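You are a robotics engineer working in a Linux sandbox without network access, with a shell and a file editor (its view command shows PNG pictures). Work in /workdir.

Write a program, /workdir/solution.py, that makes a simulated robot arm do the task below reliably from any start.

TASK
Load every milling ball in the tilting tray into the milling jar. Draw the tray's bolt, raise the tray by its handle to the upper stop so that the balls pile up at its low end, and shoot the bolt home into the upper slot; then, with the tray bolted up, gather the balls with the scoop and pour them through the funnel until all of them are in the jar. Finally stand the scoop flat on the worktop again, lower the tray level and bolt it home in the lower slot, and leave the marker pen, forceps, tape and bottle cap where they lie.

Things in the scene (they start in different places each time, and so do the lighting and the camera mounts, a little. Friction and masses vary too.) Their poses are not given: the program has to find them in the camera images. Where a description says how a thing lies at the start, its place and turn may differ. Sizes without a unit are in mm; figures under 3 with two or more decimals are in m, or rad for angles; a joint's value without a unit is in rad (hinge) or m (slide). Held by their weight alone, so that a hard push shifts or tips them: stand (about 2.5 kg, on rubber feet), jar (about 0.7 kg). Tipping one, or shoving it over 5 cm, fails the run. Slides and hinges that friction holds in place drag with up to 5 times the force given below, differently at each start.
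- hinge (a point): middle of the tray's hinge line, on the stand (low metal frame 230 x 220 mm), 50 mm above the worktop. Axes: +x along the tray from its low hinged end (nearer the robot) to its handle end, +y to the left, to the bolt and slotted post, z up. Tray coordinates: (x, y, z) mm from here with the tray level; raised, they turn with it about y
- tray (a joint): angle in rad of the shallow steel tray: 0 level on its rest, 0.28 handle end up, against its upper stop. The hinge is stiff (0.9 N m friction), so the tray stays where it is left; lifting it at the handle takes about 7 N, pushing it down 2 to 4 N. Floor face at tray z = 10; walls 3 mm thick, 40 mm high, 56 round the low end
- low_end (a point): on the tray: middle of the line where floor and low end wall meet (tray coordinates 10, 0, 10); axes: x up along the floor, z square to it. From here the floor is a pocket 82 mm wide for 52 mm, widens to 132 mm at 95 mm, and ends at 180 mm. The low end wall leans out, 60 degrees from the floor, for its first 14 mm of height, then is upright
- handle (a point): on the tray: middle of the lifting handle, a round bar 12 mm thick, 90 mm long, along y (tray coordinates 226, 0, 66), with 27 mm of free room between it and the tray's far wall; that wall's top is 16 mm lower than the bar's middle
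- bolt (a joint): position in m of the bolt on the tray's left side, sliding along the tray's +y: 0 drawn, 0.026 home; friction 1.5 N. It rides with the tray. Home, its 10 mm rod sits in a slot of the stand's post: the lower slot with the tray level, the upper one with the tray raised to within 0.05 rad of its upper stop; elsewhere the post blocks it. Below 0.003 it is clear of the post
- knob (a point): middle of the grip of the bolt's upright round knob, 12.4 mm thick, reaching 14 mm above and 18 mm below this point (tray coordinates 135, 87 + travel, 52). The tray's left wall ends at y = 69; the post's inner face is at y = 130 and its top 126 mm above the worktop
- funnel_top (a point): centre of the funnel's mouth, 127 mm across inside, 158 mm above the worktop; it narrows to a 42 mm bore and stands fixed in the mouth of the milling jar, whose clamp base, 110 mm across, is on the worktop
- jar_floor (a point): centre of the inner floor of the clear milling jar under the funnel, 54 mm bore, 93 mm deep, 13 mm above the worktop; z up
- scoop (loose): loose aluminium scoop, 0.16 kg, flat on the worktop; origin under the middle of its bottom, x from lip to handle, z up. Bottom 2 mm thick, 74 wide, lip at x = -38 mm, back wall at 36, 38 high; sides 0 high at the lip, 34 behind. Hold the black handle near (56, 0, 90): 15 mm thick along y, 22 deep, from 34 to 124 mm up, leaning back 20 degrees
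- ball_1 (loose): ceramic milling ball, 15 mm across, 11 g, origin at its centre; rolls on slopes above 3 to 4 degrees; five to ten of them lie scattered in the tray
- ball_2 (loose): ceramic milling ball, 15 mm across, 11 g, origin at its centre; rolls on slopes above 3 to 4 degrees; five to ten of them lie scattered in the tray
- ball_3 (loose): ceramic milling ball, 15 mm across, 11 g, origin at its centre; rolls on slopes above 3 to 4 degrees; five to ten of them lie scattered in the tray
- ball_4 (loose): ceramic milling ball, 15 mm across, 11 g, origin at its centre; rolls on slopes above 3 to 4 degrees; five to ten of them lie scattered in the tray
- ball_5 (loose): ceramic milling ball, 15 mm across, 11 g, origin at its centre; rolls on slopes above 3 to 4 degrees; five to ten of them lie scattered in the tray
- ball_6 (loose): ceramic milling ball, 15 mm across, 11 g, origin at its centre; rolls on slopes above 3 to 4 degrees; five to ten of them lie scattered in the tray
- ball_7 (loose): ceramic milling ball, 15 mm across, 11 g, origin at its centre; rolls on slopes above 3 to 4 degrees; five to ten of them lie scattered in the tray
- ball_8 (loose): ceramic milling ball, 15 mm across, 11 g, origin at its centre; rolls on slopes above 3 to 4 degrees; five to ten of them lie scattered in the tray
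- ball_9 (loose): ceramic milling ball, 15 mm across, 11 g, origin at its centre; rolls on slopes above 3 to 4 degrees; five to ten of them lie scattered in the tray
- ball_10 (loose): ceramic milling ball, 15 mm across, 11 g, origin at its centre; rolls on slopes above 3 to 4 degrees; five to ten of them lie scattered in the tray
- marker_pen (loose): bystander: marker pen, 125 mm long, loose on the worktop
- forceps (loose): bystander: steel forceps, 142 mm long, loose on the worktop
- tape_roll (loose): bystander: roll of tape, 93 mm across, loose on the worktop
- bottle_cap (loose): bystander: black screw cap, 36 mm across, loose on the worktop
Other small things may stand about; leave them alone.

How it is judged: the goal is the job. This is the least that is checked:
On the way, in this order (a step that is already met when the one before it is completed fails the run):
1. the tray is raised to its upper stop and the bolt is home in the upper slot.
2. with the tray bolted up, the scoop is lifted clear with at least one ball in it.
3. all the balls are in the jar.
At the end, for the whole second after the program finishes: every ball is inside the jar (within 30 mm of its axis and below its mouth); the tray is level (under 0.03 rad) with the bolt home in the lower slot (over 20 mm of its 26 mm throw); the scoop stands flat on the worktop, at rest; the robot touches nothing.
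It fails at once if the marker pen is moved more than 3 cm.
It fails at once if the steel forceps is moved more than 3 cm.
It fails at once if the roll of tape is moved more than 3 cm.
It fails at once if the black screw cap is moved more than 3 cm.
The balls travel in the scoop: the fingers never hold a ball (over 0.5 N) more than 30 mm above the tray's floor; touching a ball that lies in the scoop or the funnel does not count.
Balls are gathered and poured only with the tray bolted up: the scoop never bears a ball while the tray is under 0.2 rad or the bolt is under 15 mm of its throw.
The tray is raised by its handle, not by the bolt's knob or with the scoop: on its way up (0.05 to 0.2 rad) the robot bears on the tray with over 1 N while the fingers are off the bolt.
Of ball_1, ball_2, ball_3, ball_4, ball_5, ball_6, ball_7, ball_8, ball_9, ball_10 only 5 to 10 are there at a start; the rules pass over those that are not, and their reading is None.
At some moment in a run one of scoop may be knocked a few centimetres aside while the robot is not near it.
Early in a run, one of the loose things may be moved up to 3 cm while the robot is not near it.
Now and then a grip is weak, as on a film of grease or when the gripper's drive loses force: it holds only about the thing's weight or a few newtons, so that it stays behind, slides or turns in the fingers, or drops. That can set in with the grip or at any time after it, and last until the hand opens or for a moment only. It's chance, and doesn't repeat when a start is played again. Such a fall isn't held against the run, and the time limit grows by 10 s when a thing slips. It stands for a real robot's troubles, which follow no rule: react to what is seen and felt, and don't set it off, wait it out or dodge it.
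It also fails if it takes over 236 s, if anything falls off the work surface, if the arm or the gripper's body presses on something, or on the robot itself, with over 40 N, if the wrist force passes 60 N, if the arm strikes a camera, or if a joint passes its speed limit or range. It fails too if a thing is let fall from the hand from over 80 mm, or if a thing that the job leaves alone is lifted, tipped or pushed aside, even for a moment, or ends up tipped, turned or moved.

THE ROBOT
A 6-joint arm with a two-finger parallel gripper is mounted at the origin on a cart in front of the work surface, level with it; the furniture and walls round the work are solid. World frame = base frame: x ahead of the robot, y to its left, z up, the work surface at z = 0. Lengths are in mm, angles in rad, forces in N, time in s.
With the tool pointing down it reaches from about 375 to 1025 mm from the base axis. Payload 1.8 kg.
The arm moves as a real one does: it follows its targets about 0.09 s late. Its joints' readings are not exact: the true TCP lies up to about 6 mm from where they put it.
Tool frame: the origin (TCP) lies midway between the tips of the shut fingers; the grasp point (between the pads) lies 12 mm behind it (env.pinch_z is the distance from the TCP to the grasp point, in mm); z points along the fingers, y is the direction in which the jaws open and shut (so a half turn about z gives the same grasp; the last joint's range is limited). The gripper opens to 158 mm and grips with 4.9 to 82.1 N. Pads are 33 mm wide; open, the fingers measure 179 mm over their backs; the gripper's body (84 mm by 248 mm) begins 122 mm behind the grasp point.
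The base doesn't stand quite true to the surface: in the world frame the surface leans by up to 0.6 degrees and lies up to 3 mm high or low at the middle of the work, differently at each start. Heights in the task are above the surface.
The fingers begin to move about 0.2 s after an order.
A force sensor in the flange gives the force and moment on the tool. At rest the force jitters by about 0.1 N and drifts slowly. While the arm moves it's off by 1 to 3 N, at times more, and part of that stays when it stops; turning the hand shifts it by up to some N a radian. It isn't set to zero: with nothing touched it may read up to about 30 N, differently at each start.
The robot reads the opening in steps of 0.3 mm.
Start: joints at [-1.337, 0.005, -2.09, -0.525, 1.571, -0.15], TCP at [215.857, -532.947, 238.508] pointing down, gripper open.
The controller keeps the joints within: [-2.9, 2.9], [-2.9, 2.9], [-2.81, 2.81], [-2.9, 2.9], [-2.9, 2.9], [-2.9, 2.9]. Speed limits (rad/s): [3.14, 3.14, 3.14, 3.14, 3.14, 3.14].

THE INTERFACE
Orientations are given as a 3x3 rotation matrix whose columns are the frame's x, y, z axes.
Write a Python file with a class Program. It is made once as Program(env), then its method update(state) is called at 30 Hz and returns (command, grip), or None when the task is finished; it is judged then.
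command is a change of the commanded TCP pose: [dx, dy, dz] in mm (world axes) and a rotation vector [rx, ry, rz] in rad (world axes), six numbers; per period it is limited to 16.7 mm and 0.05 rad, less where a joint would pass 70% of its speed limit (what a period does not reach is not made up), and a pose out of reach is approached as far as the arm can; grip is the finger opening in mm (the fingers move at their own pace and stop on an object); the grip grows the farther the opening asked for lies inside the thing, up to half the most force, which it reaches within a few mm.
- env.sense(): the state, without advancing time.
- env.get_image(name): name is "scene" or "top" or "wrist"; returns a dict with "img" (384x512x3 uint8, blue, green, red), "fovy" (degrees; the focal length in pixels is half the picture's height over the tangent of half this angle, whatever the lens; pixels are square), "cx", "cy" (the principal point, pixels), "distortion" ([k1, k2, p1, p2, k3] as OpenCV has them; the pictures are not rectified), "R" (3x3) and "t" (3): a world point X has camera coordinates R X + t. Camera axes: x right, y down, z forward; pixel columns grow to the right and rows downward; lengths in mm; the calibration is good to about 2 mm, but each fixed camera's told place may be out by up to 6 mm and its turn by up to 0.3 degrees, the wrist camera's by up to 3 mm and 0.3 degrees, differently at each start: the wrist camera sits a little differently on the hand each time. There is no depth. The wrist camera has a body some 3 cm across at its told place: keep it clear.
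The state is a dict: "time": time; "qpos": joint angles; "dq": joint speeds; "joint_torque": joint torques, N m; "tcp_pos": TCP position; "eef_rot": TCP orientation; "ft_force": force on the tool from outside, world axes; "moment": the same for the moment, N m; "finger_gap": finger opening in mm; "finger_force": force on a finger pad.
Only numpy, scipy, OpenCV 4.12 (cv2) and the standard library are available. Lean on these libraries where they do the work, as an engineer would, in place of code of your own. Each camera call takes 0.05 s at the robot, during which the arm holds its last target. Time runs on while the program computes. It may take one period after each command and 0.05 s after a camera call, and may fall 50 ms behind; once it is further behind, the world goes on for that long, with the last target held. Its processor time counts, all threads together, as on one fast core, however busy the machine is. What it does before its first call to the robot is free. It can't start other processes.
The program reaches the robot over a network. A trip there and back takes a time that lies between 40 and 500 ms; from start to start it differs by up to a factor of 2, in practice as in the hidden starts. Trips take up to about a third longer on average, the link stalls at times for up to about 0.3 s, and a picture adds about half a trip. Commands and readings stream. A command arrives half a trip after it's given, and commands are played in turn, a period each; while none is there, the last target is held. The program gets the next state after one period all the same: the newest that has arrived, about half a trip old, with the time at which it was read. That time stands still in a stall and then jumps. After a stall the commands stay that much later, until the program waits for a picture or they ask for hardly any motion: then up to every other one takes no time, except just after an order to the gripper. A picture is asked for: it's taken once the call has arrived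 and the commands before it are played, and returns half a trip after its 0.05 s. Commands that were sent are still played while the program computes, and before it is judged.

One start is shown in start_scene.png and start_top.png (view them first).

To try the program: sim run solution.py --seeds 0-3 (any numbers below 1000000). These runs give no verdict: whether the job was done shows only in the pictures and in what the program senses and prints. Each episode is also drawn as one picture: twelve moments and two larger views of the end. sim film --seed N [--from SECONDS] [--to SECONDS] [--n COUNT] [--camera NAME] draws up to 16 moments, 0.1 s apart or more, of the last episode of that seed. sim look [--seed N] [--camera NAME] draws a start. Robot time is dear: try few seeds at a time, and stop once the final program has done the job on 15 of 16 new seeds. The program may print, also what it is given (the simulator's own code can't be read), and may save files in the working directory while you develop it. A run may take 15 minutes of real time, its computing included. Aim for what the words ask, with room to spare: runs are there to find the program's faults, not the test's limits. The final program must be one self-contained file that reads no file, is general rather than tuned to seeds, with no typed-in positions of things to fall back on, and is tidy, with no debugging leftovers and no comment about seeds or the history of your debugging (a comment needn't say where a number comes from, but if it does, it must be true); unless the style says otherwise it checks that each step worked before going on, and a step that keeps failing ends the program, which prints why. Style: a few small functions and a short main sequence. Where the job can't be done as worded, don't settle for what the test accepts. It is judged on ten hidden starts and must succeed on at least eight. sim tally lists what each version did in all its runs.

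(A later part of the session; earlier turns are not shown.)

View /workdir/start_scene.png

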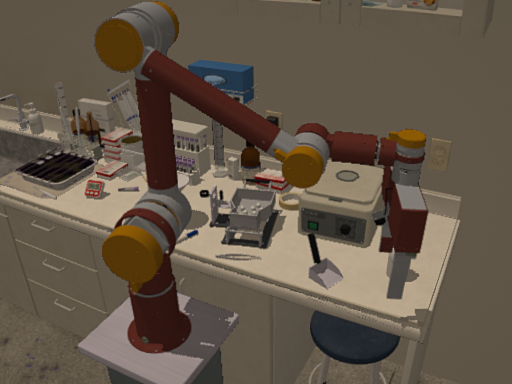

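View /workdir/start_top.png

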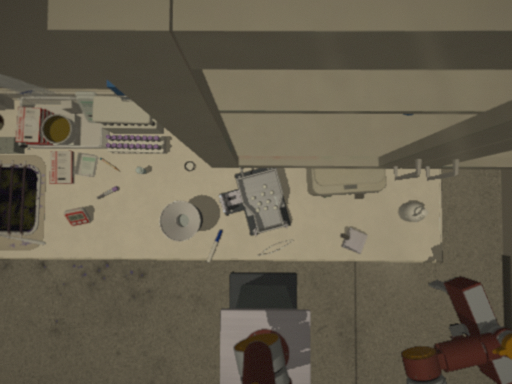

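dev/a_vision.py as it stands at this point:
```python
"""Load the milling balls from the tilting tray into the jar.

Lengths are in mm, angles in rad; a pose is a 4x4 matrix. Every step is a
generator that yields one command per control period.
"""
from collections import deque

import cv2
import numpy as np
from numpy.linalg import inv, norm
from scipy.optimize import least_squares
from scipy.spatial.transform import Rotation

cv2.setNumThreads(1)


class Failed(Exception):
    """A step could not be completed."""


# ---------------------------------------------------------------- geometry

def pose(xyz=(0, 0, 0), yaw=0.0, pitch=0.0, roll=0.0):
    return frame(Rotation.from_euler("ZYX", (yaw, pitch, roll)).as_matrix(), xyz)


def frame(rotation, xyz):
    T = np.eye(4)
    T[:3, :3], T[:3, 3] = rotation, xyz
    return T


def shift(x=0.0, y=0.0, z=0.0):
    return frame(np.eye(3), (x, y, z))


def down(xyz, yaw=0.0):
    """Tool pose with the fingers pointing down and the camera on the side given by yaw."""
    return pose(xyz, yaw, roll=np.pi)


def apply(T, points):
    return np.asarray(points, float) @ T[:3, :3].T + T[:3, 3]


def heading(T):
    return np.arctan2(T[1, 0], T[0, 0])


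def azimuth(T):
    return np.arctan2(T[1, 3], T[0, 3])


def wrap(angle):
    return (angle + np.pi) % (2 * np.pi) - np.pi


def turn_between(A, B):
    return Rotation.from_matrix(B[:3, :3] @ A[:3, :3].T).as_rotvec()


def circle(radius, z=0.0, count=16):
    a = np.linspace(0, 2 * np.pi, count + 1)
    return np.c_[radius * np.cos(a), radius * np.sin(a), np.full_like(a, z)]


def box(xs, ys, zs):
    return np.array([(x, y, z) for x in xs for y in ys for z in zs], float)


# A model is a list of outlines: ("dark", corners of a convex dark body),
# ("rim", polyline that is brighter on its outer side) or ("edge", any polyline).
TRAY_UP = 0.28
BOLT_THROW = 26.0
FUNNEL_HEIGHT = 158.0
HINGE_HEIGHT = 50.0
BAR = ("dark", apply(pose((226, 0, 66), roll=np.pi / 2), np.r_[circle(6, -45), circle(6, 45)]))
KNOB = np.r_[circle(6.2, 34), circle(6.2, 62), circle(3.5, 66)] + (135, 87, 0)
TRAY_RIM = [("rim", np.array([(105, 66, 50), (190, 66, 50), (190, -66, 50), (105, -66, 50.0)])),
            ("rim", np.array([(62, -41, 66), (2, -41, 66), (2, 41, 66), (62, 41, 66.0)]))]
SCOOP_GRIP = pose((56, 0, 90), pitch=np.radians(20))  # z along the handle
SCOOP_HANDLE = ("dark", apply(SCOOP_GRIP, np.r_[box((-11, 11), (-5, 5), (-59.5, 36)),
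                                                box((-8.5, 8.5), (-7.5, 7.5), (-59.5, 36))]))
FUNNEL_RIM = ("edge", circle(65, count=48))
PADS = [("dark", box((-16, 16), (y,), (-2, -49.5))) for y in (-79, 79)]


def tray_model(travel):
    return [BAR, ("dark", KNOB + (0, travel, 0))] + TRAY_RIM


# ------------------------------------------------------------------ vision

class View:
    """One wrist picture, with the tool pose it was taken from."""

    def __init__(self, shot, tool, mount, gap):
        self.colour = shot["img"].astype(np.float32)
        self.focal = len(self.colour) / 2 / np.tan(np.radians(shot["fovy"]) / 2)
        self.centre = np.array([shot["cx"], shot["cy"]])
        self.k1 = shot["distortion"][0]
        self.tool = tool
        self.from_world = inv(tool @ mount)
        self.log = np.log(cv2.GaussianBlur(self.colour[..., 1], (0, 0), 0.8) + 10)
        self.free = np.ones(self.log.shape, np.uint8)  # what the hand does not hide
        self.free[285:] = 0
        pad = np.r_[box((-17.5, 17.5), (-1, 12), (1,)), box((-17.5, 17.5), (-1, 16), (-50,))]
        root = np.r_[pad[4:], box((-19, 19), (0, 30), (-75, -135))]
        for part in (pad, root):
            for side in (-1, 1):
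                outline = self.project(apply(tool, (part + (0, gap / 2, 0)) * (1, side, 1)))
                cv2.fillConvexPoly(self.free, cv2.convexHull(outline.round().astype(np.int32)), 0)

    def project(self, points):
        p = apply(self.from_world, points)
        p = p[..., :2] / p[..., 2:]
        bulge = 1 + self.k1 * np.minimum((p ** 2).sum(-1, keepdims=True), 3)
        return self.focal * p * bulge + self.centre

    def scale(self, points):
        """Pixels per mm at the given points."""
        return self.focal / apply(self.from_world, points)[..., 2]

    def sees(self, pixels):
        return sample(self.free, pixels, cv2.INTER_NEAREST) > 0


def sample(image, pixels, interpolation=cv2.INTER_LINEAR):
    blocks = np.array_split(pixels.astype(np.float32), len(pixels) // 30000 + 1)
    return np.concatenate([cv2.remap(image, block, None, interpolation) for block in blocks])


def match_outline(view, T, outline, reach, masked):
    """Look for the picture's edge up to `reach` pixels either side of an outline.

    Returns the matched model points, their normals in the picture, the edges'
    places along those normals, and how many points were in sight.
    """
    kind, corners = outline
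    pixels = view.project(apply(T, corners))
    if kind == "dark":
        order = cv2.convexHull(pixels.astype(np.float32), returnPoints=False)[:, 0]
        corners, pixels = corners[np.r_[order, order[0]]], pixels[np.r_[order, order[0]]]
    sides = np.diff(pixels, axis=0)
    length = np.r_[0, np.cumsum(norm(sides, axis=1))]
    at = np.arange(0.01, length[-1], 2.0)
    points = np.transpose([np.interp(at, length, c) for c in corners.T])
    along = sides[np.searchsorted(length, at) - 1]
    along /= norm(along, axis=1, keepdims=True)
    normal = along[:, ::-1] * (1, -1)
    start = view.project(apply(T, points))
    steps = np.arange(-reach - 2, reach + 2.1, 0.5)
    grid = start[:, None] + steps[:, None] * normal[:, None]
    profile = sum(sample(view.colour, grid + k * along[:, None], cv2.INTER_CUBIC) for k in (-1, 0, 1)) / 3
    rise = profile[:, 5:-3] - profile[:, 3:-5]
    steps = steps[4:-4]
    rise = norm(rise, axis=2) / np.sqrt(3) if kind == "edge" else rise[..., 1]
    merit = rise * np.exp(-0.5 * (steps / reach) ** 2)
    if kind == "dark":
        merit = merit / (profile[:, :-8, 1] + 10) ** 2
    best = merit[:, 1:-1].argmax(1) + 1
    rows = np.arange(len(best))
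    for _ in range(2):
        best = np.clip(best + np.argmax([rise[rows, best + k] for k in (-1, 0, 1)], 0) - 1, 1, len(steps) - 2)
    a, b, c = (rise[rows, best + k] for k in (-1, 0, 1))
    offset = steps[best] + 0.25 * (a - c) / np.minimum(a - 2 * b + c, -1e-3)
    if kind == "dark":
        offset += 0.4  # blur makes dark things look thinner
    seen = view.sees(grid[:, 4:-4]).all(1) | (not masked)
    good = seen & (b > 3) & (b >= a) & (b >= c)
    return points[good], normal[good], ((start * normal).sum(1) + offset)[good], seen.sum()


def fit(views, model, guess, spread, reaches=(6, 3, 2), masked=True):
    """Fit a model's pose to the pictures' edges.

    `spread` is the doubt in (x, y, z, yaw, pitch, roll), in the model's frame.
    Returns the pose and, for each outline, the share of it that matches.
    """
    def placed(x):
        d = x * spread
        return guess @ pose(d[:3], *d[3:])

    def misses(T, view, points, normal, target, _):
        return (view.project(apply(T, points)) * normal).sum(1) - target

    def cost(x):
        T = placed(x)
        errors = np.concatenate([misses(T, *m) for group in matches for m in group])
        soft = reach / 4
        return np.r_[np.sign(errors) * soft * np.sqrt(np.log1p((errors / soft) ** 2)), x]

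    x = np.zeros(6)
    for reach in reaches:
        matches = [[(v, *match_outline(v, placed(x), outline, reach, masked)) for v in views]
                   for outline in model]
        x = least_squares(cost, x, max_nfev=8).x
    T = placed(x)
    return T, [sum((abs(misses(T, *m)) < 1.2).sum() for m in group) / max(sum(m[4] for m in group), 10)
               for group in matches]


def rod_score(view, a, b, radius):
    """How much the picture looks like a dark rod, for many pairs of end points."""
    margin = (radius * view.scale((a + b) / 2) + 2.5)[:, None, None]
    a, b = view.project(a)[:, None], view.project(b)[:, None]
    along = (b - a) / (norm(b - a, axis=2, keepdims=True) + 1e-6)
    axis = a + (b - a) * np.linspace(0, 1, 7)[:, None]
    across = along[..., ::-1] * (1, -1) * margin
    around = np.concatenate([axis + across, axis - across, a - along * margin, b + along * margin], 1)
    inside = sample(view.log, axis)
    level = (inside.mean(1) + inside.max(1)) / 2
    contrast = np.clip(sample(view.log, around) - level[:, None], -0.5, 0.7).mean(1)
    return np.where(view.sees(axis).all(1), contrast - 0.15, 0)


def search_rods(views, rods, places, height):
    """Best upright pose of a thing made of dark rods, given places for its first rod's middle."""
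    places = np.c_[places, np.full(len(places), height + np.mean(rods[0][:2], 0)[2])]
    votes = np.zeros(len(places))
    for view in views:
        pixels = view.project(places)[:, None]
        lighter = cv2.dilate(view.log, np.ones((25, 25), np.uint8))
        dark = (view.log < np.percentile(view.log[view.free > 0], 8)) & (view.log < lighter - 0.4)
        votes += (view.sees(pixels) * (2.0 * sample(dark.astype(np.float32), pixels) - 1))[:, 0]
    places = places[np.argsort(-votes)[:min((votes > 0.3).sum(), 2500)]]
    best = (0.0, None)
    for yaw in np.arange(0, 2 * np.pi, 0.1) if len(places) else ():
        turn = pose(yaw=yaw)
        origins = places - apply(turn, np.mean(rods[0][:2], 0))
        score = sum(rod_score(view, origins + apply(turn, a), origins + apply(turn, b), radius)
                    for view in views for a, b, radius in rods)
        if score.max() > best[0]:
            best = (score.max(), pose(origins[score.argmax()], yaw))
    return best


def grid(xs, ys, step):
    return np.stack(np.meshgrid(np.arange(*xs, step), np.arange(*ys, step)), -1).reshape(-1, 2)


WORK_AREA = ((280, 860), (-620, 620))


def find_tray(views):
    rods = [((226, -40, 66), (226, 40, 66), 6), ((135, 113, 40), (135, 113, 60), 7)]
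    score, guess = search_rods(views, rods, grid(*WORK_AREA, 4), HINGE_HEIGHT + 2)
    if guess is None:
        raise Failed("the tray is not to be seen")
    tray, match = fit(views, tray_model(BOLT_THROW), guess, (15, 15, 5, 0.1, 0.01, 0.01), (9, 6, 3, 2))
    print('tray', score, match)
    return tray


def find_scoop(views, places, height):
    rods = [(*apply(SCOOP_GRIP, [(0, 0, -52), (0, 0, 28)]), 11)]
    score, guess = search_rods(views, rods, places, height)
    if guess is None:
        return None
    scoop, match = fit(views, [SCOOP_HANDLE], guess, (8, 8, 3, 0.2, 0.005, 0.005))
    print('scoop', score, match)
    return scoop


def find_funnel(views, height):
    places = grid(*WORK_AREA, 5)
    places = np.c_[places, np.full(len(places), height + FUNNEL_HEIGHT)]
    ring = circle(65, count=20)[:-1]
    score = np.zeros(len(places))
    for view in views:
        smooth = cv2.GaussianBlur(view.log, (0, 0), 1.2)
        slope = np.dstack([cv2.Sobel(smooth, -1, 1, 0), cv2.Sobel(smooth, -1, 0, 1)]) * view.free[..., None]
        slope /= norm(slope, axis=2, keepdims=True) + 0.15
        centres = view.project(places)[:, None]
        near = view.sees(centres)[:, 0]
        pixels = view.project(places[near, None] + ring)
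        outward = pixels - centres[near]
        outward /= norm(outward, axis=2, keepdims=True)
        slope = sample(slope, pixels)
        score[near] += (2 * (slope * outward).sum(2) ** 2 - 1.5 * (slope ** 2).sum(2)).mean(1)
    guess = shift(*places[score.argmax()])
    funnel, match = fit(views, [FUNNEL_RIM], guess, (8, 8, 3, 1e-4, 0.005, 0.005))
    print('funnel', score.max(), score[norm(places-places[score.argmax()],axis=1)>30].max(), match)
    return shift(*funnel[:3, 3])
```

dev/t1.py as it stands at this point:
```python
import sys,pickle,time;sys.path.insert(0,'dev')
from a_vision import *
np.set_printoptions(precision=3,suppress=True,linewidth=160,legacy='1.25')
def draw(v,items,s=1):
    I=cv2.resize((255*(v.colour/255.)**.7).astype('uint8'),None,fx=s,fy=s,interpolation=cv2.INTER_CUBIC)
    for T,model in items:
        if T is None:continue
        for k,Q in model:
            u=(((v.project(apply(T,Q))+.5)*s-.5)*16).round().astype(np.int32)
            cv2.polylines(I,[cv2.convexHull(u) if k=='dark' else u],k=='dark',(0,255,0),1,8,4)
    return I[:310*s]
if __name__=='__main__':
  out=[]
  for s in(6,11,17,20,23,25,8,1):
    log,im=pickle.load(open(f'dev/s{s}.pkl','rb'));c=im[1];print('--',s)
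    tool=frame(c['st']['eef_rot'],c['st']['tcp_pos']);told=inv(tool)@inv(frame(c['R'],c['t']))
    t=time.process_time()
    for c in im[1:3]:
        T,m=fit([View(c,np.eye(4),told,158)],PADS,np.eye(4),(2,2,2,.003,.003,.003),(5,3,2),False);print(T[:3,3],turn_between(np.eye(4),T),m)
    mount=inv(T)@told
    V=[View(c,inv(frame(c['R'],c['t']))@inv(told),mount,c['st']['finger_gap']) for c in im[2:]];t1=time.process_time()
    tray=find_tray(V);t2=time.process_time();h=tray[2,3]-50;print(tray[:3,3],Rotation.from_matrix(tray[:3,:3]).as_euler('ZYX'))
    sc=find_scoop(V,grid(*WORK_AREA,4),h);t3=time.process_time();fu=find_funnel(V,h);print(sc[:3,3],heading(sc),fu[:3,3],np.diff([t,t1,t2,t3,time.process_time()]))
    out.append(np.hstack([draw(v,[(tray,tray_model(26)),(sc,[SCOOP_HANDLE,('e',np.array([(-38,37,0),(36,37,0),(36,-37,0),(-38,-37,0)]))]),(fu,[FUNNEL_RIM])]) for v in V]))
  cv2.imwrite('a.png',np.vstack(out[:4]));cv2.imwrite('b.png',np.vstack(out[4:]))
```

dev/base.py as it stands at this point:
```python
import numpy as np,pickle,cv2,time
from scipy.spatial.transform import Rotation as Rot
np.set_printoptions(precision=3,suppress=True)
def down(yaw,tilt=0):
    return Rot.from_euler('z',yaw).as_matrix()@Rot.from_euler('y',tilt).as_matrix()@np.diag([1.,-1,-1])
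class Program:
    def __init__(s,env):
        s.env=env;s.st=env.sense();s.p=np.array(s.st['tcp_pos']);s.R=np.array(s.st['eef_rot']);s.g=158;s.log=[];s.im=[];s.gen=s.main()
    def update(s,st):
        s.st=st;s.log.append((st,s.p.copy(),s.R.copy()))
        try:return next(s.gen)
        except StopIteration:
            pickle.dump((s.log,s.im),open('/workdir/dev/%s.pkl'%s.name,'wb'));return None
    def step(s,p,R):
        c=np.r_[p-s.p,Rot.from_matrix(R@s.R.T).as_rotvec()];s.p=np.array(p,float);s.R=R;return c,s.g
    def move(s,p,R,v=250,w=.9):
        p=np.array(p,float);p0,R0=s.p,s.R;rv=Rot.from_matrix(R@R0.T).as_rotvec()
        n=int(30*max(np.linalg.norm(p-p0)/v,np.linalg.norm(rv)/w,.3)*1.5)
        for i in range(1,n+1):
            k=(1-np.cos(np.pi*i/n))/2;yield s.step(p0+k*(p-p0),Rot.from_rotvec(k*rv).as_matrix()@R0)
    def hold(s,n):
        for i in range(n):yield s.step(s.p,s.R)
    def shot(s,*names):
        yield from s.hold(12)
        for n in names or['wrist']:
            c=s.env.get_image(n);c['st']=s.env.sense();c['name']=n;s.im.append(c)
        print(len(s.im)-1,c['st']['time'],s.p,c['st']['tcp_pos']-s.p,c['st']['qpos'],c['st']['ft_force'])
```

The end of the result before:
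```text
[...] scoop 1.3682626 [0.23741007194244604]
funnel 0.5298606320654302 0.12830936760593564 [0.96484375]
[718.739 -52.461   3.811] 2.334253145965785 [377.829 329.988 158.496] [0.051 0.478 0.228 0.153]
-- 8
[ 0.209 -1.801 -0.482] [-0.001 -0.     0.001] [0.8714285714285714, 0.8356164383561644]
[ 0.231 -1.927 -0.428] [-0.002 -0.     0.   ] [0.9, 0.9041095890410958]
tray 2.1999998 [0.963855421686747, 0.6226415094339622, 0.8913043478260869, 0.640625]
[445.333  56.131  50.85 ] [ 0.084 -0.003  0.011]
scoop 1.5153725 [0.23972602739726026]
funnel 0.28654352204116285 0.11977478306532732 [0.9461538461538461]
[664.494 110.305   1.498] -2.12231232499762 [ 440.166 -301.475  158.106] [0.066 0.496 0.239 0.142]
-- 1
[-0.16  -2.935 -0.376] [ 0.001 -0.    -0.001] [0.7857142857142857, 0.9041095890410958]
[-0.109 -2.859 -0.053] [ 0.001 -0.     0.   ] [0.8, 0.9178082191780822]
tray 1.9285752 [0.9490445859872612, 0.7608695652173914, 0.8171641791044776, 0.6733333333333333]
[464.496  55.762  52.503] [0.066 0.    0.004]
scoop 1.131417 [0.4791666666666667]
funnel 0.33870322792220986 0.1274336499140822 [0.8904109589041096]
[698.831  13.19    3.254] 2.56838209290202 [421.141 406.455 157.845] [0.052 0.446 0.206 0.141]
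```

```bash
cd /workdir; python3 - <<'E'
s=open('dev/a_vision.py').read()
a=s.index('def search_rods');b=s.index('def grid(')
s=s[:a]+'''def search_rods(views, rods, places, height, count):
    """Likeliest upright poses of a thing made of dark rods; `places` are for its first rod's middle."""
    middle = np.mean(rods[0][:2], 0)
    places = np.c_[places, np.full(len(places), height + middle[2])]
    votes = np.zeros(len(places))
    for view in views:
        pixels = view.project(places)[:, None]
        lighter = cv2.dilate(view.log, np.ones((25, 25), np.uint8))
        dark = (view.log < np.percentile(view.log[view.free > 0], 8)) & (view.log < lighter - 0.4)
        votes += (view.sees(pixels) * (1.5 * sample(dark.astype(np.float32), pixels) - 0.5))[:, 0]
    places = places[np.argsort(-votes)[:1500]]
    yaws = np.arange(0, 2 * np.pi, 0.1)
    scores = []
    for yaw in yaws:
        turn = pose(yaw=yaw)
        origins = places - apply(turn, middle)
        scores.append(sum(rod_score(view, origins + apply(turn, a), origins + apply(turn, b), radius)
                          for view in views for a, b, radius in rods))
    scores = np.array(scores)
    found = []
    while len(found) < count and scores.max() > 0.1:
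        i, j = np.unravel_index(scores.argmax(), scores.shape)
        found.append(pose(places[j], yaws[i]) @ shift(*-middle))
        scores[np.ix_(abs(wrap(yaws - yaws[i])) < 0.6, norm(places - places[j], axis=1) < 25)] = 0
    return found


'''+s[b:]
a=s.index('def find_tray');b=s.index('def find_funnel')
s=s[:a]+'''def find_tray(views):
    rods = [((226, -40, 66), (226, 40, 66), 6), ((135, 113, 40), (135, 113, 60), 7)]
    for guess in search_rods(views, rods, grid(*WORK_AREA, 4), HINGE_HEIGHT + 2, 4):
        tray, match = fit(views, tray_model(BOLT_THROW), guess, (15, 15, 5, 0.1, 0.01, 0.005), (9, 6, 3, 2))
        print('tray', match)
        if match[0] > 0.6 and match[2] > 0.5:
            return tray
    raise Failed("the tray is not to be seen")


def find_scoop(views, places, height):
    rods = [(*apply(SCOOP_GRIP, [(0, 0, -52), (0, 0, 28)]), 11)]
    best = (0.0, None)
    for guess in search_rods(views, rods, places, height, 6):
        scoop, match = fit(views, [SCOOP_HANDLE], guess, (8, 8, 3, 0.2, 0.005, 0.005), (6, 3))
        scoop, match = fit(views, [SCOOP_HANDLE, SCOOP_RIM], scoop, (3, 3, 2, 0.05, 0.003, 0.003), (3, 2))
        print('scoop', scoop[:3,3],round(heading(scoop),2), np.round(match,2))
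        merit = 0.7 * match[0] + 0.3 * match[1]
        if merit > best[0]:
            best = (merit, scoop)
        if merit > 0.8:
            break
    return best[1] if best[0] > 0.5 else None


'''+s[b:]
s=s.replace('FUNNEL_RIM = ','SCOOP_RIM = ("edge", np.array([(-38, 37, 1), (37, 36, 35), (37, -36, 35), (-38, -37, 1), (-38, 37, 1.0)]))\nFUNNEL_RIM = ')
open('dev/a_vision.py','w').write(s)
s=open('dev/t1.py').read()
s=s.replace("sc=find_scoop(V,grid(*WORK_AREA,4),h)","G=grid(*WORK_AREA,4);L=apply(inv(tray),np.c_[G,0*G[:,0]]);sc=find_scoop(V,G[(abs(L[:,0]-150)>150)|(abs(L[:,1])>70)],h)").replace("('e',np.array([(-38,37,0),(36,37,0),(36,-37,0),(-38,-37,0)]))","SCOOP_RIM")
open('dev/t1.py','w').write(s)
E
OMP_NUM_THREADS=1 python3 dev/t1.py
```

```text
-- 6
[ 0.679 -0.101 -0.92 ] [ 0.    -0.    -0.001] [0.9, 0.8378378378378378]
[ 0.748 -0.055 -1.354] [ 0.001 -0.     0.   ] [0.8428571428571429, 0.8243243243243243]
tray [0.9488636363636364, 0.7230769230769231, 0.8536585365853658, 0.6597222222222222]
[452.105  16.787  54.534] [-0.015 -0.001  0.006]
scoop [495.997 341.844   2.106] -0.32 [0.85 0.48]
scoop [498.931 345.843   3.829] -0.4 [0.85 0.53]
scoop [ 575.569 -248.271    3.827] 1.87 [0.5  0.27]
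scoop [560.689 195.028  -2.817] -1.7 [0.38 0.23]
scoop [ 567.165 -356.967   -0.052] 1.71 [0.46 0.14]
scoop [583.546  79.511   0.273] 2.18 [0.34 0.31]
funnel 0.3816628514273059 0.12109304525541457 [0.9703703703703703]
[498.931 345.843   3.829] -0.40285958150199475 [ 422.195 -296.508  160.704] [0.064 0.794 0.569 0.21 ]
-- 11
[-1.459  0.212  0.898] [-0.001 -0.    -0.   ] [0.9130434782608695, 0.958904109589041]
[-1.366  0.307  1.346] [-0.001  0.     0.002] [0.8695652173913043, 0.9452054794520548]
tray [0.9568345323741008, 0.6923076923076923, 0.8455598455598455, 0.7846153846153846]
[440.758  70.269  47.774] [ 0.319 -0.011 -0.003]
scoop [378.223 245.116  -3.484] -3.07 [0.65 0.89]
scoop [ 567.728 -360.787   -5.225] 1.72 [0.48 0.35]
scoop [ 571.714 -236.565   -1.555] 1.77 [0.39 0.2 ]
scoop [ 557.55  -359.481   -3.718] 1.58 [0.51 0.22]
scoop [ 569.286 -252.856   -3.034] 1.7 [0.5  0.15]
scoop [ 577.604 -121.216   -9.609] -1.84 [0.64 0.08]
funnel 0.4304938562639416 0.1174928744922892 [0.9955357142857143]
[378.223 245.116  -3.484] -3.065590464634796 [ 392.324 -201.522  156.632] [0.092 0.644 0.511 0.156]
-- 17
[ 2.4   -1.298 -1.664] [-0.002 -0.     0.001] [0.9154929577464789, 0.9324324324324325]
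[ 2.455 -1.327 -1.794] [-0.001 -0.     0.003] [0.8285714285714286, 0.8378378378378378]
tray [0.96, 0.8333333333333334, 0.9130434782608695, 0.6805555555555556]
[461.078  20.893  53.249] [ 0.294 -0.001  0.002]
scoop [449.746 321.507   2.267] 1.64 [0.9 0.8]
funnel 0.42866436015616455 0.10606669203070218 [0.9021739130434783]
[449.746 321.507   2.267] 1.6433652874154867 [ 458.719 -283.128  155.003] [0.051 0.609 0.316 0.151]
-- 20
[ 1.028 -0.922 -1.269] [ 0.    -0.    -0.003] [0.9714285714285714, 0.9324324324324325]
[ 0.91  -0.993 -1.165] [-0.     0.    -0.002] [0.9142857142857143, 0.9324324324324325]
tray [0.9265536723163842, 0.9761904761904762, 0.8977272727272727, 0.7357142857142858]
[454.873 113.043  54.311] [-0.255  0.004  0.002]
scoop [365.549 447.39   -0.035] -0.86 [0.83 0.68]
scoop [ 545.058 -364.579    6.361] 1.36 [0.47 0.16]
scoop [ 569.618 -360.06     1.067] 1.83 [0.59 0.22]
scoop [ 568.73  -243.349   -0.543] 1.73 [0.5  0.17]
scoop [384.386 459.765   1.286] -1.23 [0.41 0.25]
scoop [364.181 447.484  -1.932] -0.84 [0.91 0.81]
funnel 0.3008895171771424 0.15485014869214592 [0.8297872340425532]
[364.181 447.484  -1.932] -0.8359314001468563 [ 424.358 -329.872  161.246] [0.052 0.64  0.534 0.146]
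-- 23
[ 0.029 -0.636 -2.622] [-0.001  0.     0.   ] [0.9014084507042254, 0.96]
[-0.059 -0.609 -2.458] [-0.001 -0.     0.001] [0.9295774647887324, 0.9733333333333334]
tray [0.9338235294117647, 0.44680851063829785, 0.9176470588235294, 0.7619047619047619]
[506.354 128.072  55.391] [-0.424 -0.005  0.002]
scoop [ 567.614 -358.741    4.817] 1.75 [0.45 0.3 ]
scoop [ 577.661 -131.024   -2.202] -1.89 [0.59 0.12]
scoop [ 565.466 -241.862    4.714] 1.68 [0.48 0.2 ]
scoop [ 548.087 -365.329    8.055] 1.43 [0.44 0.15]
scoop [ 575.663 -274.587    7.432] 1.79 [0.28 0.26]
scoop [ 563.525 -162.201    5.539] -1.69 [0.4  0.17]
funnel 0.4417278949274909 0.13107381179694372 [0.8933823529411765]
Traceback (most recent call last):
  File "/workdir/dev/t1.py", line 23, in <module>
    G=grid(*WORK_AREA,4);L=apply(inv(tray),np.c_[G,0*G[:,0]]);sc=find_scoop(V,G[(abs(L[:,0]-150)>150)|(abs(L[:,1])>70)],h);t3=time.process_time();fu=find_funnel(V,h);print(sc[:3,3],heading(sc),fu[:3,3],np.diff([t,t1,t2,t3,time.process_time()]))
                                                                                                                                                                            ~~^^^^^^
TypeError: 'NoneType' object is not subscriptable
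```

```bash
cd /workdir; cat > dev/t2.py <<'E'
import sys;sys.path.insert(0,'dev')
from t1 import *
log,im=pickle.load(open(f'dev/s23.pkl','rb'));c=im[1]
tool=frame(c['st']['eef_rot'],c['st']['tcp_pos']);told=inv(tool)@inv(frame(c['R'],c['t']))
V=[View(c,inv(frame(c['R'],c['t']))@inv(told),told,c['st']['finger_gap']) for c in im[2:]]
sc=find_scoop(V,grid((280,420),(-250,-50),4),3)
a,b=apply(sc@SCOOP_GRIP,[(0,0,-52),(0,0,28)])
print([rod_score(v,a[None],b[None],11) for v in V])
cv2.imwrite('a.png',np.vstack([draw(v,[(sc,[SCOOP_HANDLE,SCOOP_RIM])],3)[300:]//(2-cv2.resize(v.free,None,fx=3,fy=3)[300:930,:,None]) for v in V[:2]]))
E
python3 dev/t2.py
```

View /workdir/a.png

```text
scoop [ 358.139 -125.198    2.583] -0.8 [0.44 0.31]
scoop [ 425.169 -156.163    8.142] 3.01 [0.82 0.67]
scoop [ 426.249 -151.639    1.645] 3.08 [0.73 0.66]
scoop [331.037 -90.624   2.816] -1.17 [0.52 0.12]
scoop [371.961 -89.323   7.654] -0.91 [0.41 0.34]
scoop [360.531 -89.343   2.375] -1.65 [0.38 0.42]
[array([0.55], dtype=float32), array([0.], dtype=float32), array([0.], dtype=float32)]
```

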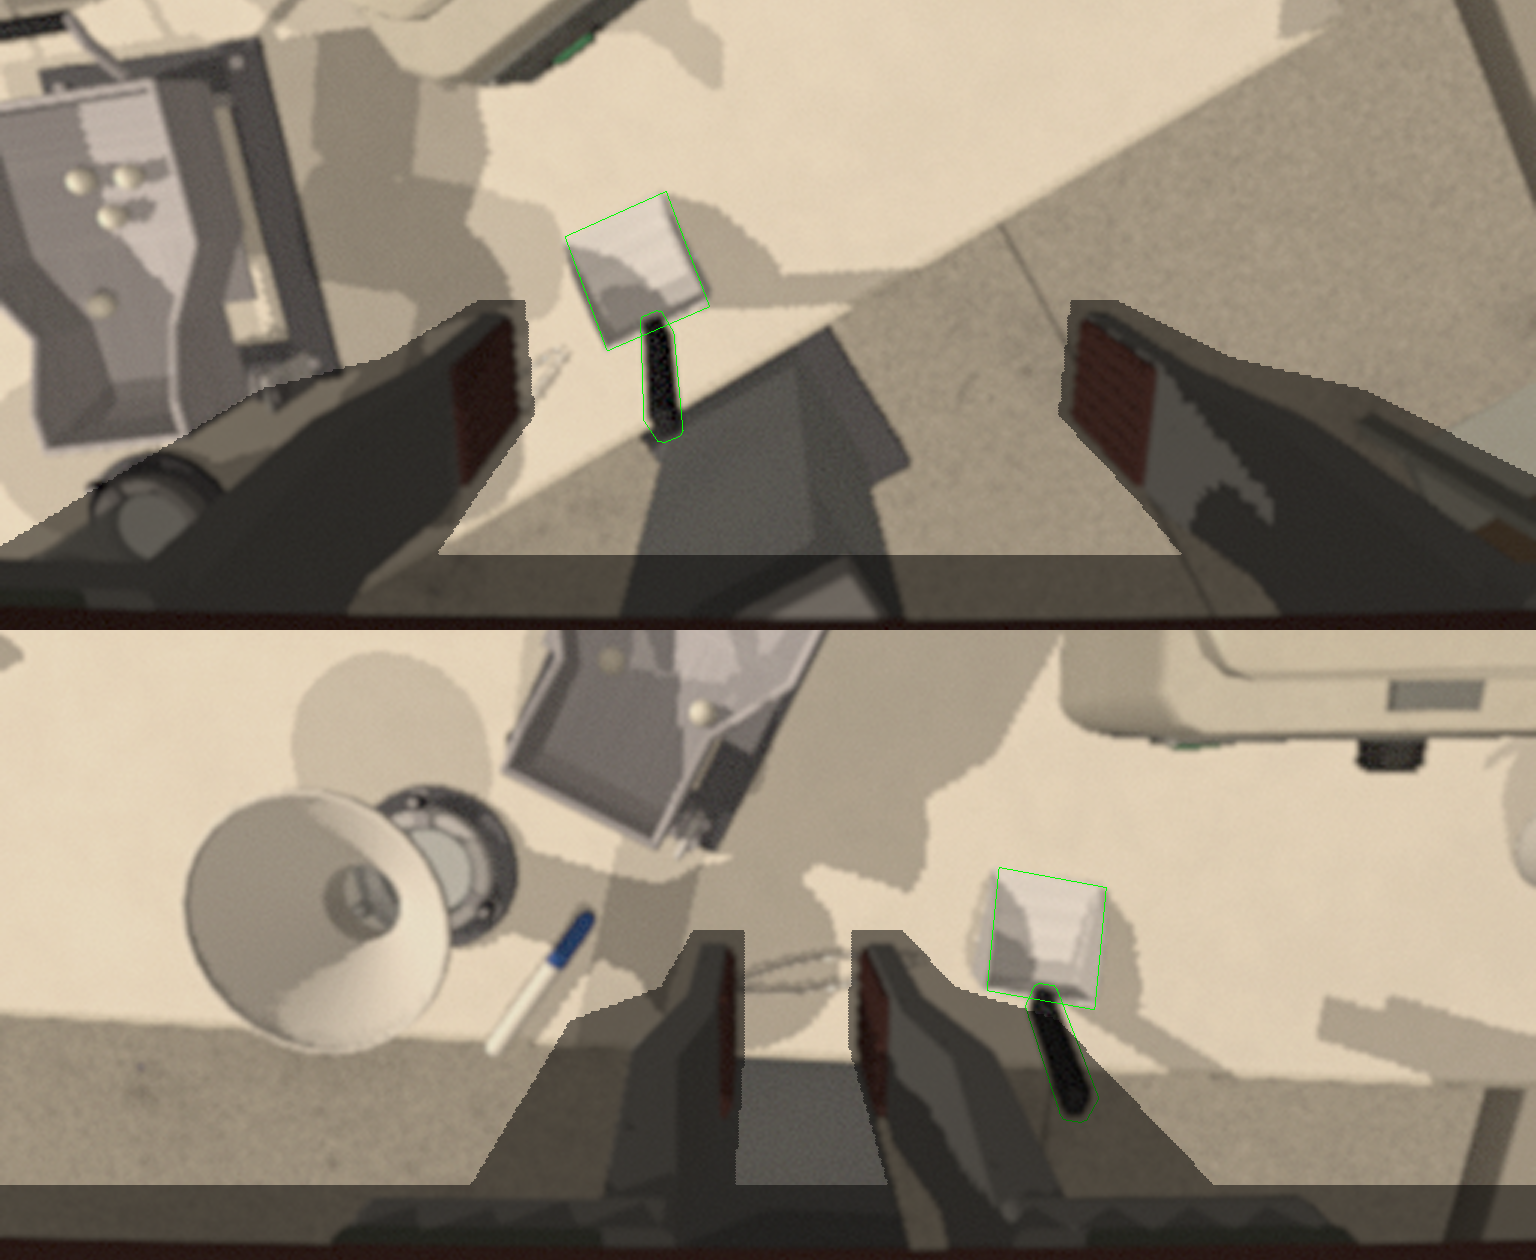

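```bash
cd /workdir; python3 - <<'E'
s=open('dev/a_vision.py').read()
s=s.replace("(-1, 12), (1,)), box((-17.5, 17.5), (-1, 16), (-50,))]","(-1, 9), (0,)), box((-17.5, 17.5), (-1, 10), (-50,))]").replace("box((-19, 19), (0, 30), (-75, -135))","box((-17.5, 17.5), (0, 20), (-75, -135))")
s=s.replace("-0.5, 0.7).mean","-0.5, 1.0).mean").replace("places, height, 6)","places, height, 8)")
open('dev/a_vision.py','w').write(s)
E
OMP_NUM_THREADS=1 python3 dev/t1.py | grep -A12 -e '-- 23' | head -30;OMP_NUM_THREADS=1 python3 dev/t1.py | grep -A1 funnel
cat > dev/b_robot.py <<'E'


# ------------------------------------------------------------------- robot

PERIOD = 1 / 30


def blend(A, B, s):
    turned = Rotation.from_rotvec(s * turn_between(A, B)).as_matrix() @ A[:3, :3]
    return frame(turned, A[:3, 3] + s * (B[:3, 3] - A[:3, 3]))


class Robot:
    """Motion, touch and picture primitives."""

    def __init__(self, env):
        self.env = env
        self.forces = deque(maxlen=8)
        self.read(env.sense())
        self.target = self.tool
        self.opening = self.state["finger_gap"]
        self.told_mount = self.mount = None
        self.delay = 0.3  # from giving a command to reading its effect

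    def read(self, state):
        self.state = state
        self.tool = frame(state["eef_rot"], state["tcp_pos"])
        self.forces.append(np.array(state["ft_force"]))

    def force(self, count=8):
        return np.mean(list(self.forces)[-count:], 0)

    def command(self, target):
        step = np.r_[target[:3, 3] - self.target[:3, 3], turn_between(self.target, target)]
        self.target = target
        return step, self.opening

    def wait(self, seconds):
        for _ in range(round(seconds / PERIOD)):
            yield self.command(self.target)

    def settle(self, seconds=0.25):
        yield from self.wait(self.delay + seconds)

    def follow(self, path, seconds, stop=None):
        """Run smoothly along path(0..1); returns True if stop() cut it short."""
        count = max(round(seconds / PERIOD), 4)
        for i in range(1, count + 1):
            s = i / count
            yield self.command(path(s - 0.8 * np.sin(2 * np.pi * s) / (2 * np.pi)))
            if stop and stop():
                return True
        return False

    def move(self, goal, speed=260.0, spin=0.75, stop=None):
        """Straight move; speed (mm/s) and spin (rad/s) are mean rates."""
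        start = self.target
        distance = norm(goal[:3, 3] - start[:3, 3])
        seconds = max(distance / speed, norm(turn_between(start, goal)) / spin, np.sqrt(distance / 200))
        return (yield from self.follow(lambda s: blend(start, goal, s), seconds, stop))

    def pushed(self, direction, limit):
        """A test for the force along `direction` having grown by `limit` from now."""
        zero = self.force()
        return lambda: (self.force(3) - zero) @ direction > limit

    def set_fingers(self, opening):
        travel = abs(self.state["finger_gap"] - opening)
        self.opening = opening
        yield from self.settle(0.25 + travel / 200)

    def holds(self, width):
        return abs(self.state["finger_gap"] - width) < 3 and self.state["finger_force"] > 0.2

    def shoot(self):
        before = self.env.sense()["time"]
        shot = self.env.get_image("wrist")
        self.read(self.env.sense())
        self.delay += 0.3 * ((self.state["time"] - before) / 1.5 + 0.09 - self.delay)
        return shot, inv(frame(shot["R"], shot["t"]))

    def look(self):
        yield from self.wait(0.3)
        shot, camera = self.shoot()
        return View(shot, camera @ inv(self.told_mount), self.mount, self.state["finger_gap"])

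    def calibrate(self):
        """Find the camera's true seat on the hand from the open fingers' pads. The arm must be still."""
        shot, camera = self.shoot()
        self.told_mount = inv(self.tool) @ camera
        view = View(shot, np.eye(4), self.told_mount, self.state["finger_gap"])
        pads, match = fit([view], PADS, np.eye(4), (2, 2, 2, 0.003, 0.003, 0.003), (5, 3, 2), masked=False)
        self.mount = inv(pads) @ self.told_mount
        print('pads',pads[:3,3],match)
        if min(match) < 0.4:
            raise Failed("the wrist camera does not see the finger pads")
E
cat > dev/c_task.py <<'E'


# -------------------------------------------------------------------- task

HAND_ON_TRAY = down((0, 0, 0), np.pi / 2)  # jaws along the tray, camera on the bolt's side
TRAVEL_HEIGHT = 255.0


def raised(T, height):
    return frame(T[:3, :3], (T[0, 3], T[1, 3], height))


class Job:
    def __init__(self, robot):
        self.robot = robot

    def survey(self):
        robot = self.robot
        yield from robot.wait(0.2)
        robot.calibrate()
        robot.opening = 0
        views = []
        for bearing, reach in ((-0.55, 450), (0.08, 510), (0.65, 460)):
            yield from robot.move(pose(yaw=bearing) @ down((reach, 0, 320)), 330)
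            views.append((yield from robot.look()))
        self.tray = find_tray(views)
        self.worktop = self.tray[2, 3] - HINGE_HEIGHT
        self.funnel = find_funnel(views, self.worktop)
        places = grid(*WORK_AREA, 4)
        x, y, _ = apply(inv(self.tray), np.c_[places, np.zeros(len(places))]).T
        self.scoop = find_scoop(views, places[(abs(x - 150) > 150) | (abs(y) > 70)], self.worktop)
        yield from robot.wait(0.3)
        print('sync',robot.tool[:3,3]-robot.target[:3,3])
        robot.target = robot.tool
        self.views = views

    def on_tray(self, x, y, z):
        return self.tray @ shift(x, y, z) @ HAND_ON_TRAY

    def look_tray(self, travel, pitch=0.004):
        r=self.robot
        yield from r.move(self.on_tray(160, 15, 125))
        v=yield from r.look()
        T,m=fit([v], tray_model(travel), self.tray, (2,2,1.5,.01,pitch,.003),(6,3,2))
        K,mk=fit([v], tray_model(travel)[1:2], T, (1,6,.5,1e-4,1e-4,1e-4),(6,3,2))
        d=inv(self.tray)@T
        print(r.state['time'],'tray',d[:3,3],turn_between(np.eye(4),d),np.round(m,2),'knob',(inv(T)@K)[:3,3],mk)
        self.tray=T

    def run(self):
        r=self.robot
        yield from self.survey()
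        r.opening=34
        yield from r.move(self.tray@down((90,30,140)))
        v1=yield from r.look()
        yield from r.move(self.on_tray(160, 15, 125))
        v2=yield from r.look()
        T,m=fit([v1,v2], tray_model(26), self.tray, (4,4,4,.02,.006,.005))
        print(self.tray[:3,3],T[:3,3],m);self.tray=T
        yield from self.look_tray(26)
        # touch the bar top with shut fingers
        r.opening=0
        yield from r.move(self.on_tray(226,0,80));yield from r.settle()
        hit=yield from r.move(self.on_tray(226,0,66),4,stop=r.pushed(np.array([0,0,1]),4))
        print('bar top 72:',hit,(inv(self.tray)@r.tool)[:3,3],r.state['time'])
        yield from r.settle(.5)
        yield from r.move(self.on_tray(226,0,90));r.opening=34
        for a,b,ang in((26,0,.28),(0,26,0)):
            yield from r.move(self.on_tray(135,82+a,90));yield from r.move(self.on_tray(135,82+a,54),60);yield from r.settle()
            print(r.state['time'],'close');yield from r.set_fingers(5);yield from r.look()
            yield from r.move(self.on_tray(135,82+b+np.sign(b-a),54),15);yield from r.settle(.5)
            yield from r.set_fingers(34);yield from r.move(self.on_tray(135,82+b,90))
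            yield from self.look_tray(b)
            if not ang:break
            yield from r.move(self.on_tray(226,0,90));yield from r.move(self.on_tray(226,0,53),60);yield from r.settle()
            print(r.state['time'],'close');yield from r.set_fingers(5)
            T0=self.tray;h=inv(T0)@r.target
            yield from r.follow(lambda s:T0@pose(pitch=-.26*s)@h,2.5)
            yield from r.follow(lambda s:T0@pose(pitch=-.26-.03*s)@h,1.5);yield from r.settle(.5)
            self.tray=T0@pose(pitch=-.28)
            yield from r.set_fingers(34);yield from r.move(self.on_tray(226,0,90))
            yield from self.look_tray(0,.03)
        # scoop
        yield from r.move(raised(r.target,TRAVEL_HEIGHT));r.opening=50
        S=self.scoop;g=apply(S,(56,0,0))
        vs=[]
        for dy in(60,-60):
            yield from r.move(down((g[0]-20,g[1]+dy,190)));vs.append((yield from r.look()))
        S=find_scoop(vs,grid((g[0]-70,g[0]+70),(g[1]-70,g[1]+70),2),self.worktop)
        G=S@shift(56,0,90)@pose(pitch=-.18)@down((0,0,-11.5),np.pi)
        yield from r.move(G@shift(z=-70));yield from r.move(G,80);yield from r.settle();yield from r.set_fingers(5);yield from r.look()
        h=inv(S)@G;S2=pose(S[:3,3],np.pi/2)
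        yield from r.move(shift(z=15)@G);yield from r.follow(lambda s:shift(z=15)@blend(S,S2,s)@h,2);yield from r.look()
        yield from r.move(S2@h,20);yield from r.settle();yield from r.set_fingers(50);yield from r.move(S2@h@shift(z=-70))
        G=S2@SCOOP_GRIP@down((0,0,-11.5),-np.pi/2)
        yield from r.move(G@shift(z=-75));v=yield from r.look()
        S3,m=fit([v],[SCOOP_HANDLE,SCOOP_RIM],S2,(3,3,1,.05,.003,.003));print(inv(S2)@S3,m)
        G=S3@SCOOP_GRIP@down((0,0,-11.5),-np.pi/2);h=inv(S3)@G
        yield from r.move(G,80);yield from r.settle();yield from r.look();yield from r.set_fingers(10);yield from r.look()
        yield from r.move(shift(z=120)@G);yield from r.look()
        lip=lambda x,z,p:self.tray@pose((x,0,z),pitch=-p)@shift(38)@h
        yield from r.move(raised(r.target,TRAVEL_HEIGHT));yield from r.move(raised(lip(85,60,.12),TRAVEL_HEIGHT));yield from r.look()
        yield from r.move(lip(85,18,.12),100);yield from r.look();yield from r.settle()
        hit=yield from r.move(lip(85,4,.12),4,stop=r.pushed(self.tray[:3,2],2.5))
        z=(inv(self.tray)@r.tool@inv(h)@shift(-38))[2,3];print(r.state['time'],'floor',hit,z);dz=z-10
        yield from r.move(lip(85,10.5+dz,.12));yield from r.settle()
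        yield from r.move(lip(20,10.5+dz,.12),30);yield from r.look()
        hit=yield from r.move(lip(6,10.5+dz,.12),5,stop=r.pushed(self.tray[:3,0],5))
        x=(inv(self.tray)@r.tool@inv(h)@shift(-38))[0,3];print(r.state['time'],'wall',hit,x);dx=x-10
        yield from r.move(lip(10.5+dx,10.5+dz,.12));yield from r.look()
        yield from r.move(lip(3.5+dx,24+dz,0),20);yield from r.look()
        yield from r.move(lip(3.5+dx,50+dz,-.45),20,.4);yield from r.look()
        yield from r.move(lip(28+dx,52+dz,-.45),40);yield from r.look()
        yield from r.move(raised(r.target,r.target[2,3]+90),90);yield from r.look()
        F=pose(self.funnel[:3,3],azimuth(self.funnel));fl=lambda z,p:F@pose((22,0,z),pitch=-p)@shift(38)@h
        yield from r.move(fl(30,-.17),150);yield from r.look();yield from r.move(fl(10,-.1));yield from r.move(fl(10,.25),spin=.17);yield from r.look();yield from r.move(fl(5,.55),spin=.4);yield from r.look()
        yield from r.move(F@shift(60,0,50)@h);yield from r.look()
        yield from r.move(raised(lip(85,60,.12),TRAVEL_HEIGHT));yield from r.look();yield from r.move(lip(85,40,.12));yield from r.look()


class Program:
    def __init__(self, env):
        self.robot = Robot(env)
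        self.steps = Job(self.robot).run()

    def update(self, state):
        self.robot.read(state)
        try:
            return next(self.steps, None)
        except Failed as why:
            print(f"Stopped: {why}")
            return None
E
cat > dev/d_dev.py <<'E'

import pickle as _pk,traceback as _tb
np.set_printoptions(precision=3,suppress=True,linewidth=160,legacy='1.25')
_P=Program;_V=View;_views=[]
class View(_V):
    def __init__(s,shot,tool,mount,gap):
        _V.__init__(s,shot,tool,mount,gap);_views.append(dict(shot,tool=tool,mount=mount,gap=gap,time=_me.robot.state['time'],job={k:np.copy(v) for k,v in vars(_me.job).items() if isinstance(v,(np.ndarray,float,int))} if hasattr(_me,'job') else {}))
class Program(_P):
    def __init__(s,env):
        global _me;_me=s;_P.__init__(s,env);s.job=s.steps.gi_frame.f_locals['self'];s.log=[];s.name='r%d'%abs(s.robot.state['ft_force'][0]*1e4);print('LOG',s.name)
    def update(s,st):
        s.log.append((st,s.robot.target[:3,3].copy(),s.robot.target[:3,:3].copy()))
        try:c=_P.update(s,st)
        except Exception:print(_tb.format_exc());c=None
        if c is None or len(s.log)%600==0:_pk.dump((s.log,_views),open('/workdir/dev/%s.pkl'%s.name,'wb'))
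        return c
E
cat > dev/run.sh <<'E'
cd /workdir; cat dev/a_vision.py dev/b_robot.py dev/c_task.py dev/d_dev.py > dev/dev.py; sim run dev/dev.py --seeds $1 | tee dev/out.txt
awk '/^seed [0-9]+:/{s=$2;sub(":","",s)} /LOG/{system("mv dev/"$2".pkl dev/e"s".pkl")}' dev/out.txt
E
time sh dev/run.sh 0
```

```text
-- 23
[ 0.029 -0.636 -2.622] [-0.001  0.     0.   ] [0.9014084507042254, 0.96]
[-0.059 -0.609 -2.458] [-0.001 -0.     0.001] [0.9295774647887324, 0.9733333333333334]
tray [0.927007299270073, 0.3829787234042553, 0.9176470588235294, 0.7604166666666666]
[506.359 128.118  55.441] [-0.424 -0.004  0.002]
scoop [ 426.67  -155.067    6.939] 3.05 [0.58 0.79]
scoop [ 425.029 -157.04     5.052] 3.0 [0.81 0.74]
scoop [ 565.093 -359.835    8.519] 1.69 [0.34 0.26]
scoop [ 577.443 -130.962   -2.109] -1.88 [0.6  0.11]
scoop [ 566.066 -241.216    5.148] 1.69 [0.51 0.2 ]
scoop [ 425.941 -150.287   -0.37 ] 3.12 [0.71 0.55]
scoop [710.087 221.657  -0.288] -2.24 [0.37 0.34]
scoop [720.186 142.135   4.968] 2.58 [0.51 0.3 ]
funnel 0.38059141297596444 0.12155240976687154 [0.9740740740740741]
[498.097 344.53    3.667] -0.3746355136156818 [ 422.193 -296.509  160.7  ] [0.059 0.618 0.633 0.171]
--
funnel 0.50189460063718 0.11746612983263194 [0.992]
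[378.195 245.105  -3.562] -3.066651712175917 [ 392.379 -201.578  156.555] [0.057 0.627 0.597 0.16 ]
--
funnel 0.42435217638740597 0.10526430075417638 [0.9021739130434783]
[449.607 321.53    1.96 ] 1.6408009609306244 [ 458.721 -283.124  155.016] [0.055 0.662 0.315 0.162]
--
funnel 0.2967990268005277 0.14930214967307914 [0.825531914893617]
[365.209 447.67   -0.725] -0.8583656437505462 [ 424.304 -329.904  161.165] [0.057 0.749 0.708 0.199]
--
funnel 0.4363873401666426 0.1313105271088134 [0.9014598540145985]
[ 425.029 -157.04     5.052] 2.995398974759615 [446.72  246.013 160.915] [0.09  0.718 0.73  0.156]
--
funnel 0.5411750080927986 0.13177212989040699 [0.9653846153846154]
[ 392.933 -193.142    2.576] 0.486098818781046 [377.826 329.996 158.526] [0.079 0.939 0.55  0.2  ]
--
funnel 0.2883720668995876 0.13232374688949877 [0.9538461538461539]
[418.102 366.503  -0.912] -0.05415395272341002 [ 440.184 -301.491  158.116] [0.08  0.886 0.304 0.157]
--
funnel 0.33945668511908034 0.12730033867036425 [0.8904109589041096]
[ 400.805 -171.259    0.006] -2.6221654114464985 [421.143 406.454 157.849] [0.054 0.875 0.472 0.202]
seed 0: ran (93.0 s, 1.99 s of it while the program computed)
  peaks (forces smoothed over 0.04 s; joint_speed as a share of its limit): {'wrist_N': 25.96, 'joint_speed': 0.68}
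  printed:
    LOG r44068
    pads [-0.7   -0.396 -0.599] [0.8714285714285714, 0.8648648648648649]
    tray [0.9760479041916168, 0.6046511627906976, 0.8775510204081632, 0.5869565217391305]
    funnel 0.2753586936227165 0.11528201186887813 [0.9357798165137615]
    scoop [459.276 -81.65    7.382] 2.62 [0.87 0.61]
    scoop [459.915 -80.827   5.495] 2.65 [0.78 0.58]
    scoop [457.68  -85.27    4.603] 2.55 [0.79 0.69]
    scoop [ 555.675 -358.091    8.705] 1.55 [0.44 0.22]
    scoop [462.884 -34.004   9.216] -2.78 [0.38 0.18]
    scoop [424.086   2.92    6.232] -1.8 [0.26 0.3 ]
    scoop [359.078 -90.268   3.198] 0.61 [0.25 0.26]
    scoop [ 564.926 -233.233    4.159] 1.61 [0.46 0.15]
    sync [ 0.352 -2.013  1.381]
    [442.138 151.945  56.457] [442.413 151.018  56.232] [0.66875, 0.5869565217391305, 0.7045454545454546, 0.8074074074074075]
    12.2417 tray [ 1.243 -1.513  0.621] [ 0.001 -0.002 -0.006] [0.92 0.38 0.82 0.73] knob [-0.346 -2.043  0.008] [1.0]
    bar top 72: True [226.806  -0.284  74.649] 15.25
    18.1917 close
    24.0417 tray [ 0.12   0.176 -0.04 ] [ 0.    -0.002 -0.   ] [0.98 0.4  0.82 0.83] knob [-0.171  2.33   0.01 ] [1.0]
    25.7833 close
    33.3417 tray [-1.475  0.973  3.685] [ 0.    -0.036 -0.008] [1.   0.36 0.93 0.66] knob [ 1.229  1.627 -0.034] [0.7272727272727273]
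    35.0333 close
    40.9 tray [-0.404  0.398  0.203] [ 0.     0.002 -0.002] [1.   0.33 0.99 0.74] knob [ 1.4   -2.371 -0.026] [0.9047619047619048]
    scoop [ 477.425 -132.839   -2.505] 2.85 [0.85 0.58]
    scoop [ 475.231 -131.584    6.678] 2.86 [0.85 0.53]
    scoop [ 462.736 -155.691    2.961] 2.19 [0.3  0.17]
    scoop [ 350.294 -122.103    1.219] 0.14 [0.37 0.21]
    scoop [ 393.344 -135.718    7.638] 0.34 [0.36 0.14]
    scoop [ 293.249 -124.443    9.529] 0.14 [0.5  0.31]
    scoop [ 425.97  -161.323    5.76 ] 1.19 [0.45 0.25]
    scoop [355.101 -91.849   7.615] -0.36 [0.29 0.25]
    [[ 1.    -0.008 -0.    -2.935]
     [ 0.008  1.    -0.001  1.232]
     [ 0.     0.001  1.     0.086]
     [ 0.     0.     0.     1.   ]] [0.7037037037037037, 0.5]
    69.2417 floor False 4.172743645157466
    73.4583 wall True 20.606811579835515
seed 0 drawn, picture: /workdir/pics/film_11_0.png
1 run

real	2m33.735s
user	0m0.049s
sys	0m0.015s
```

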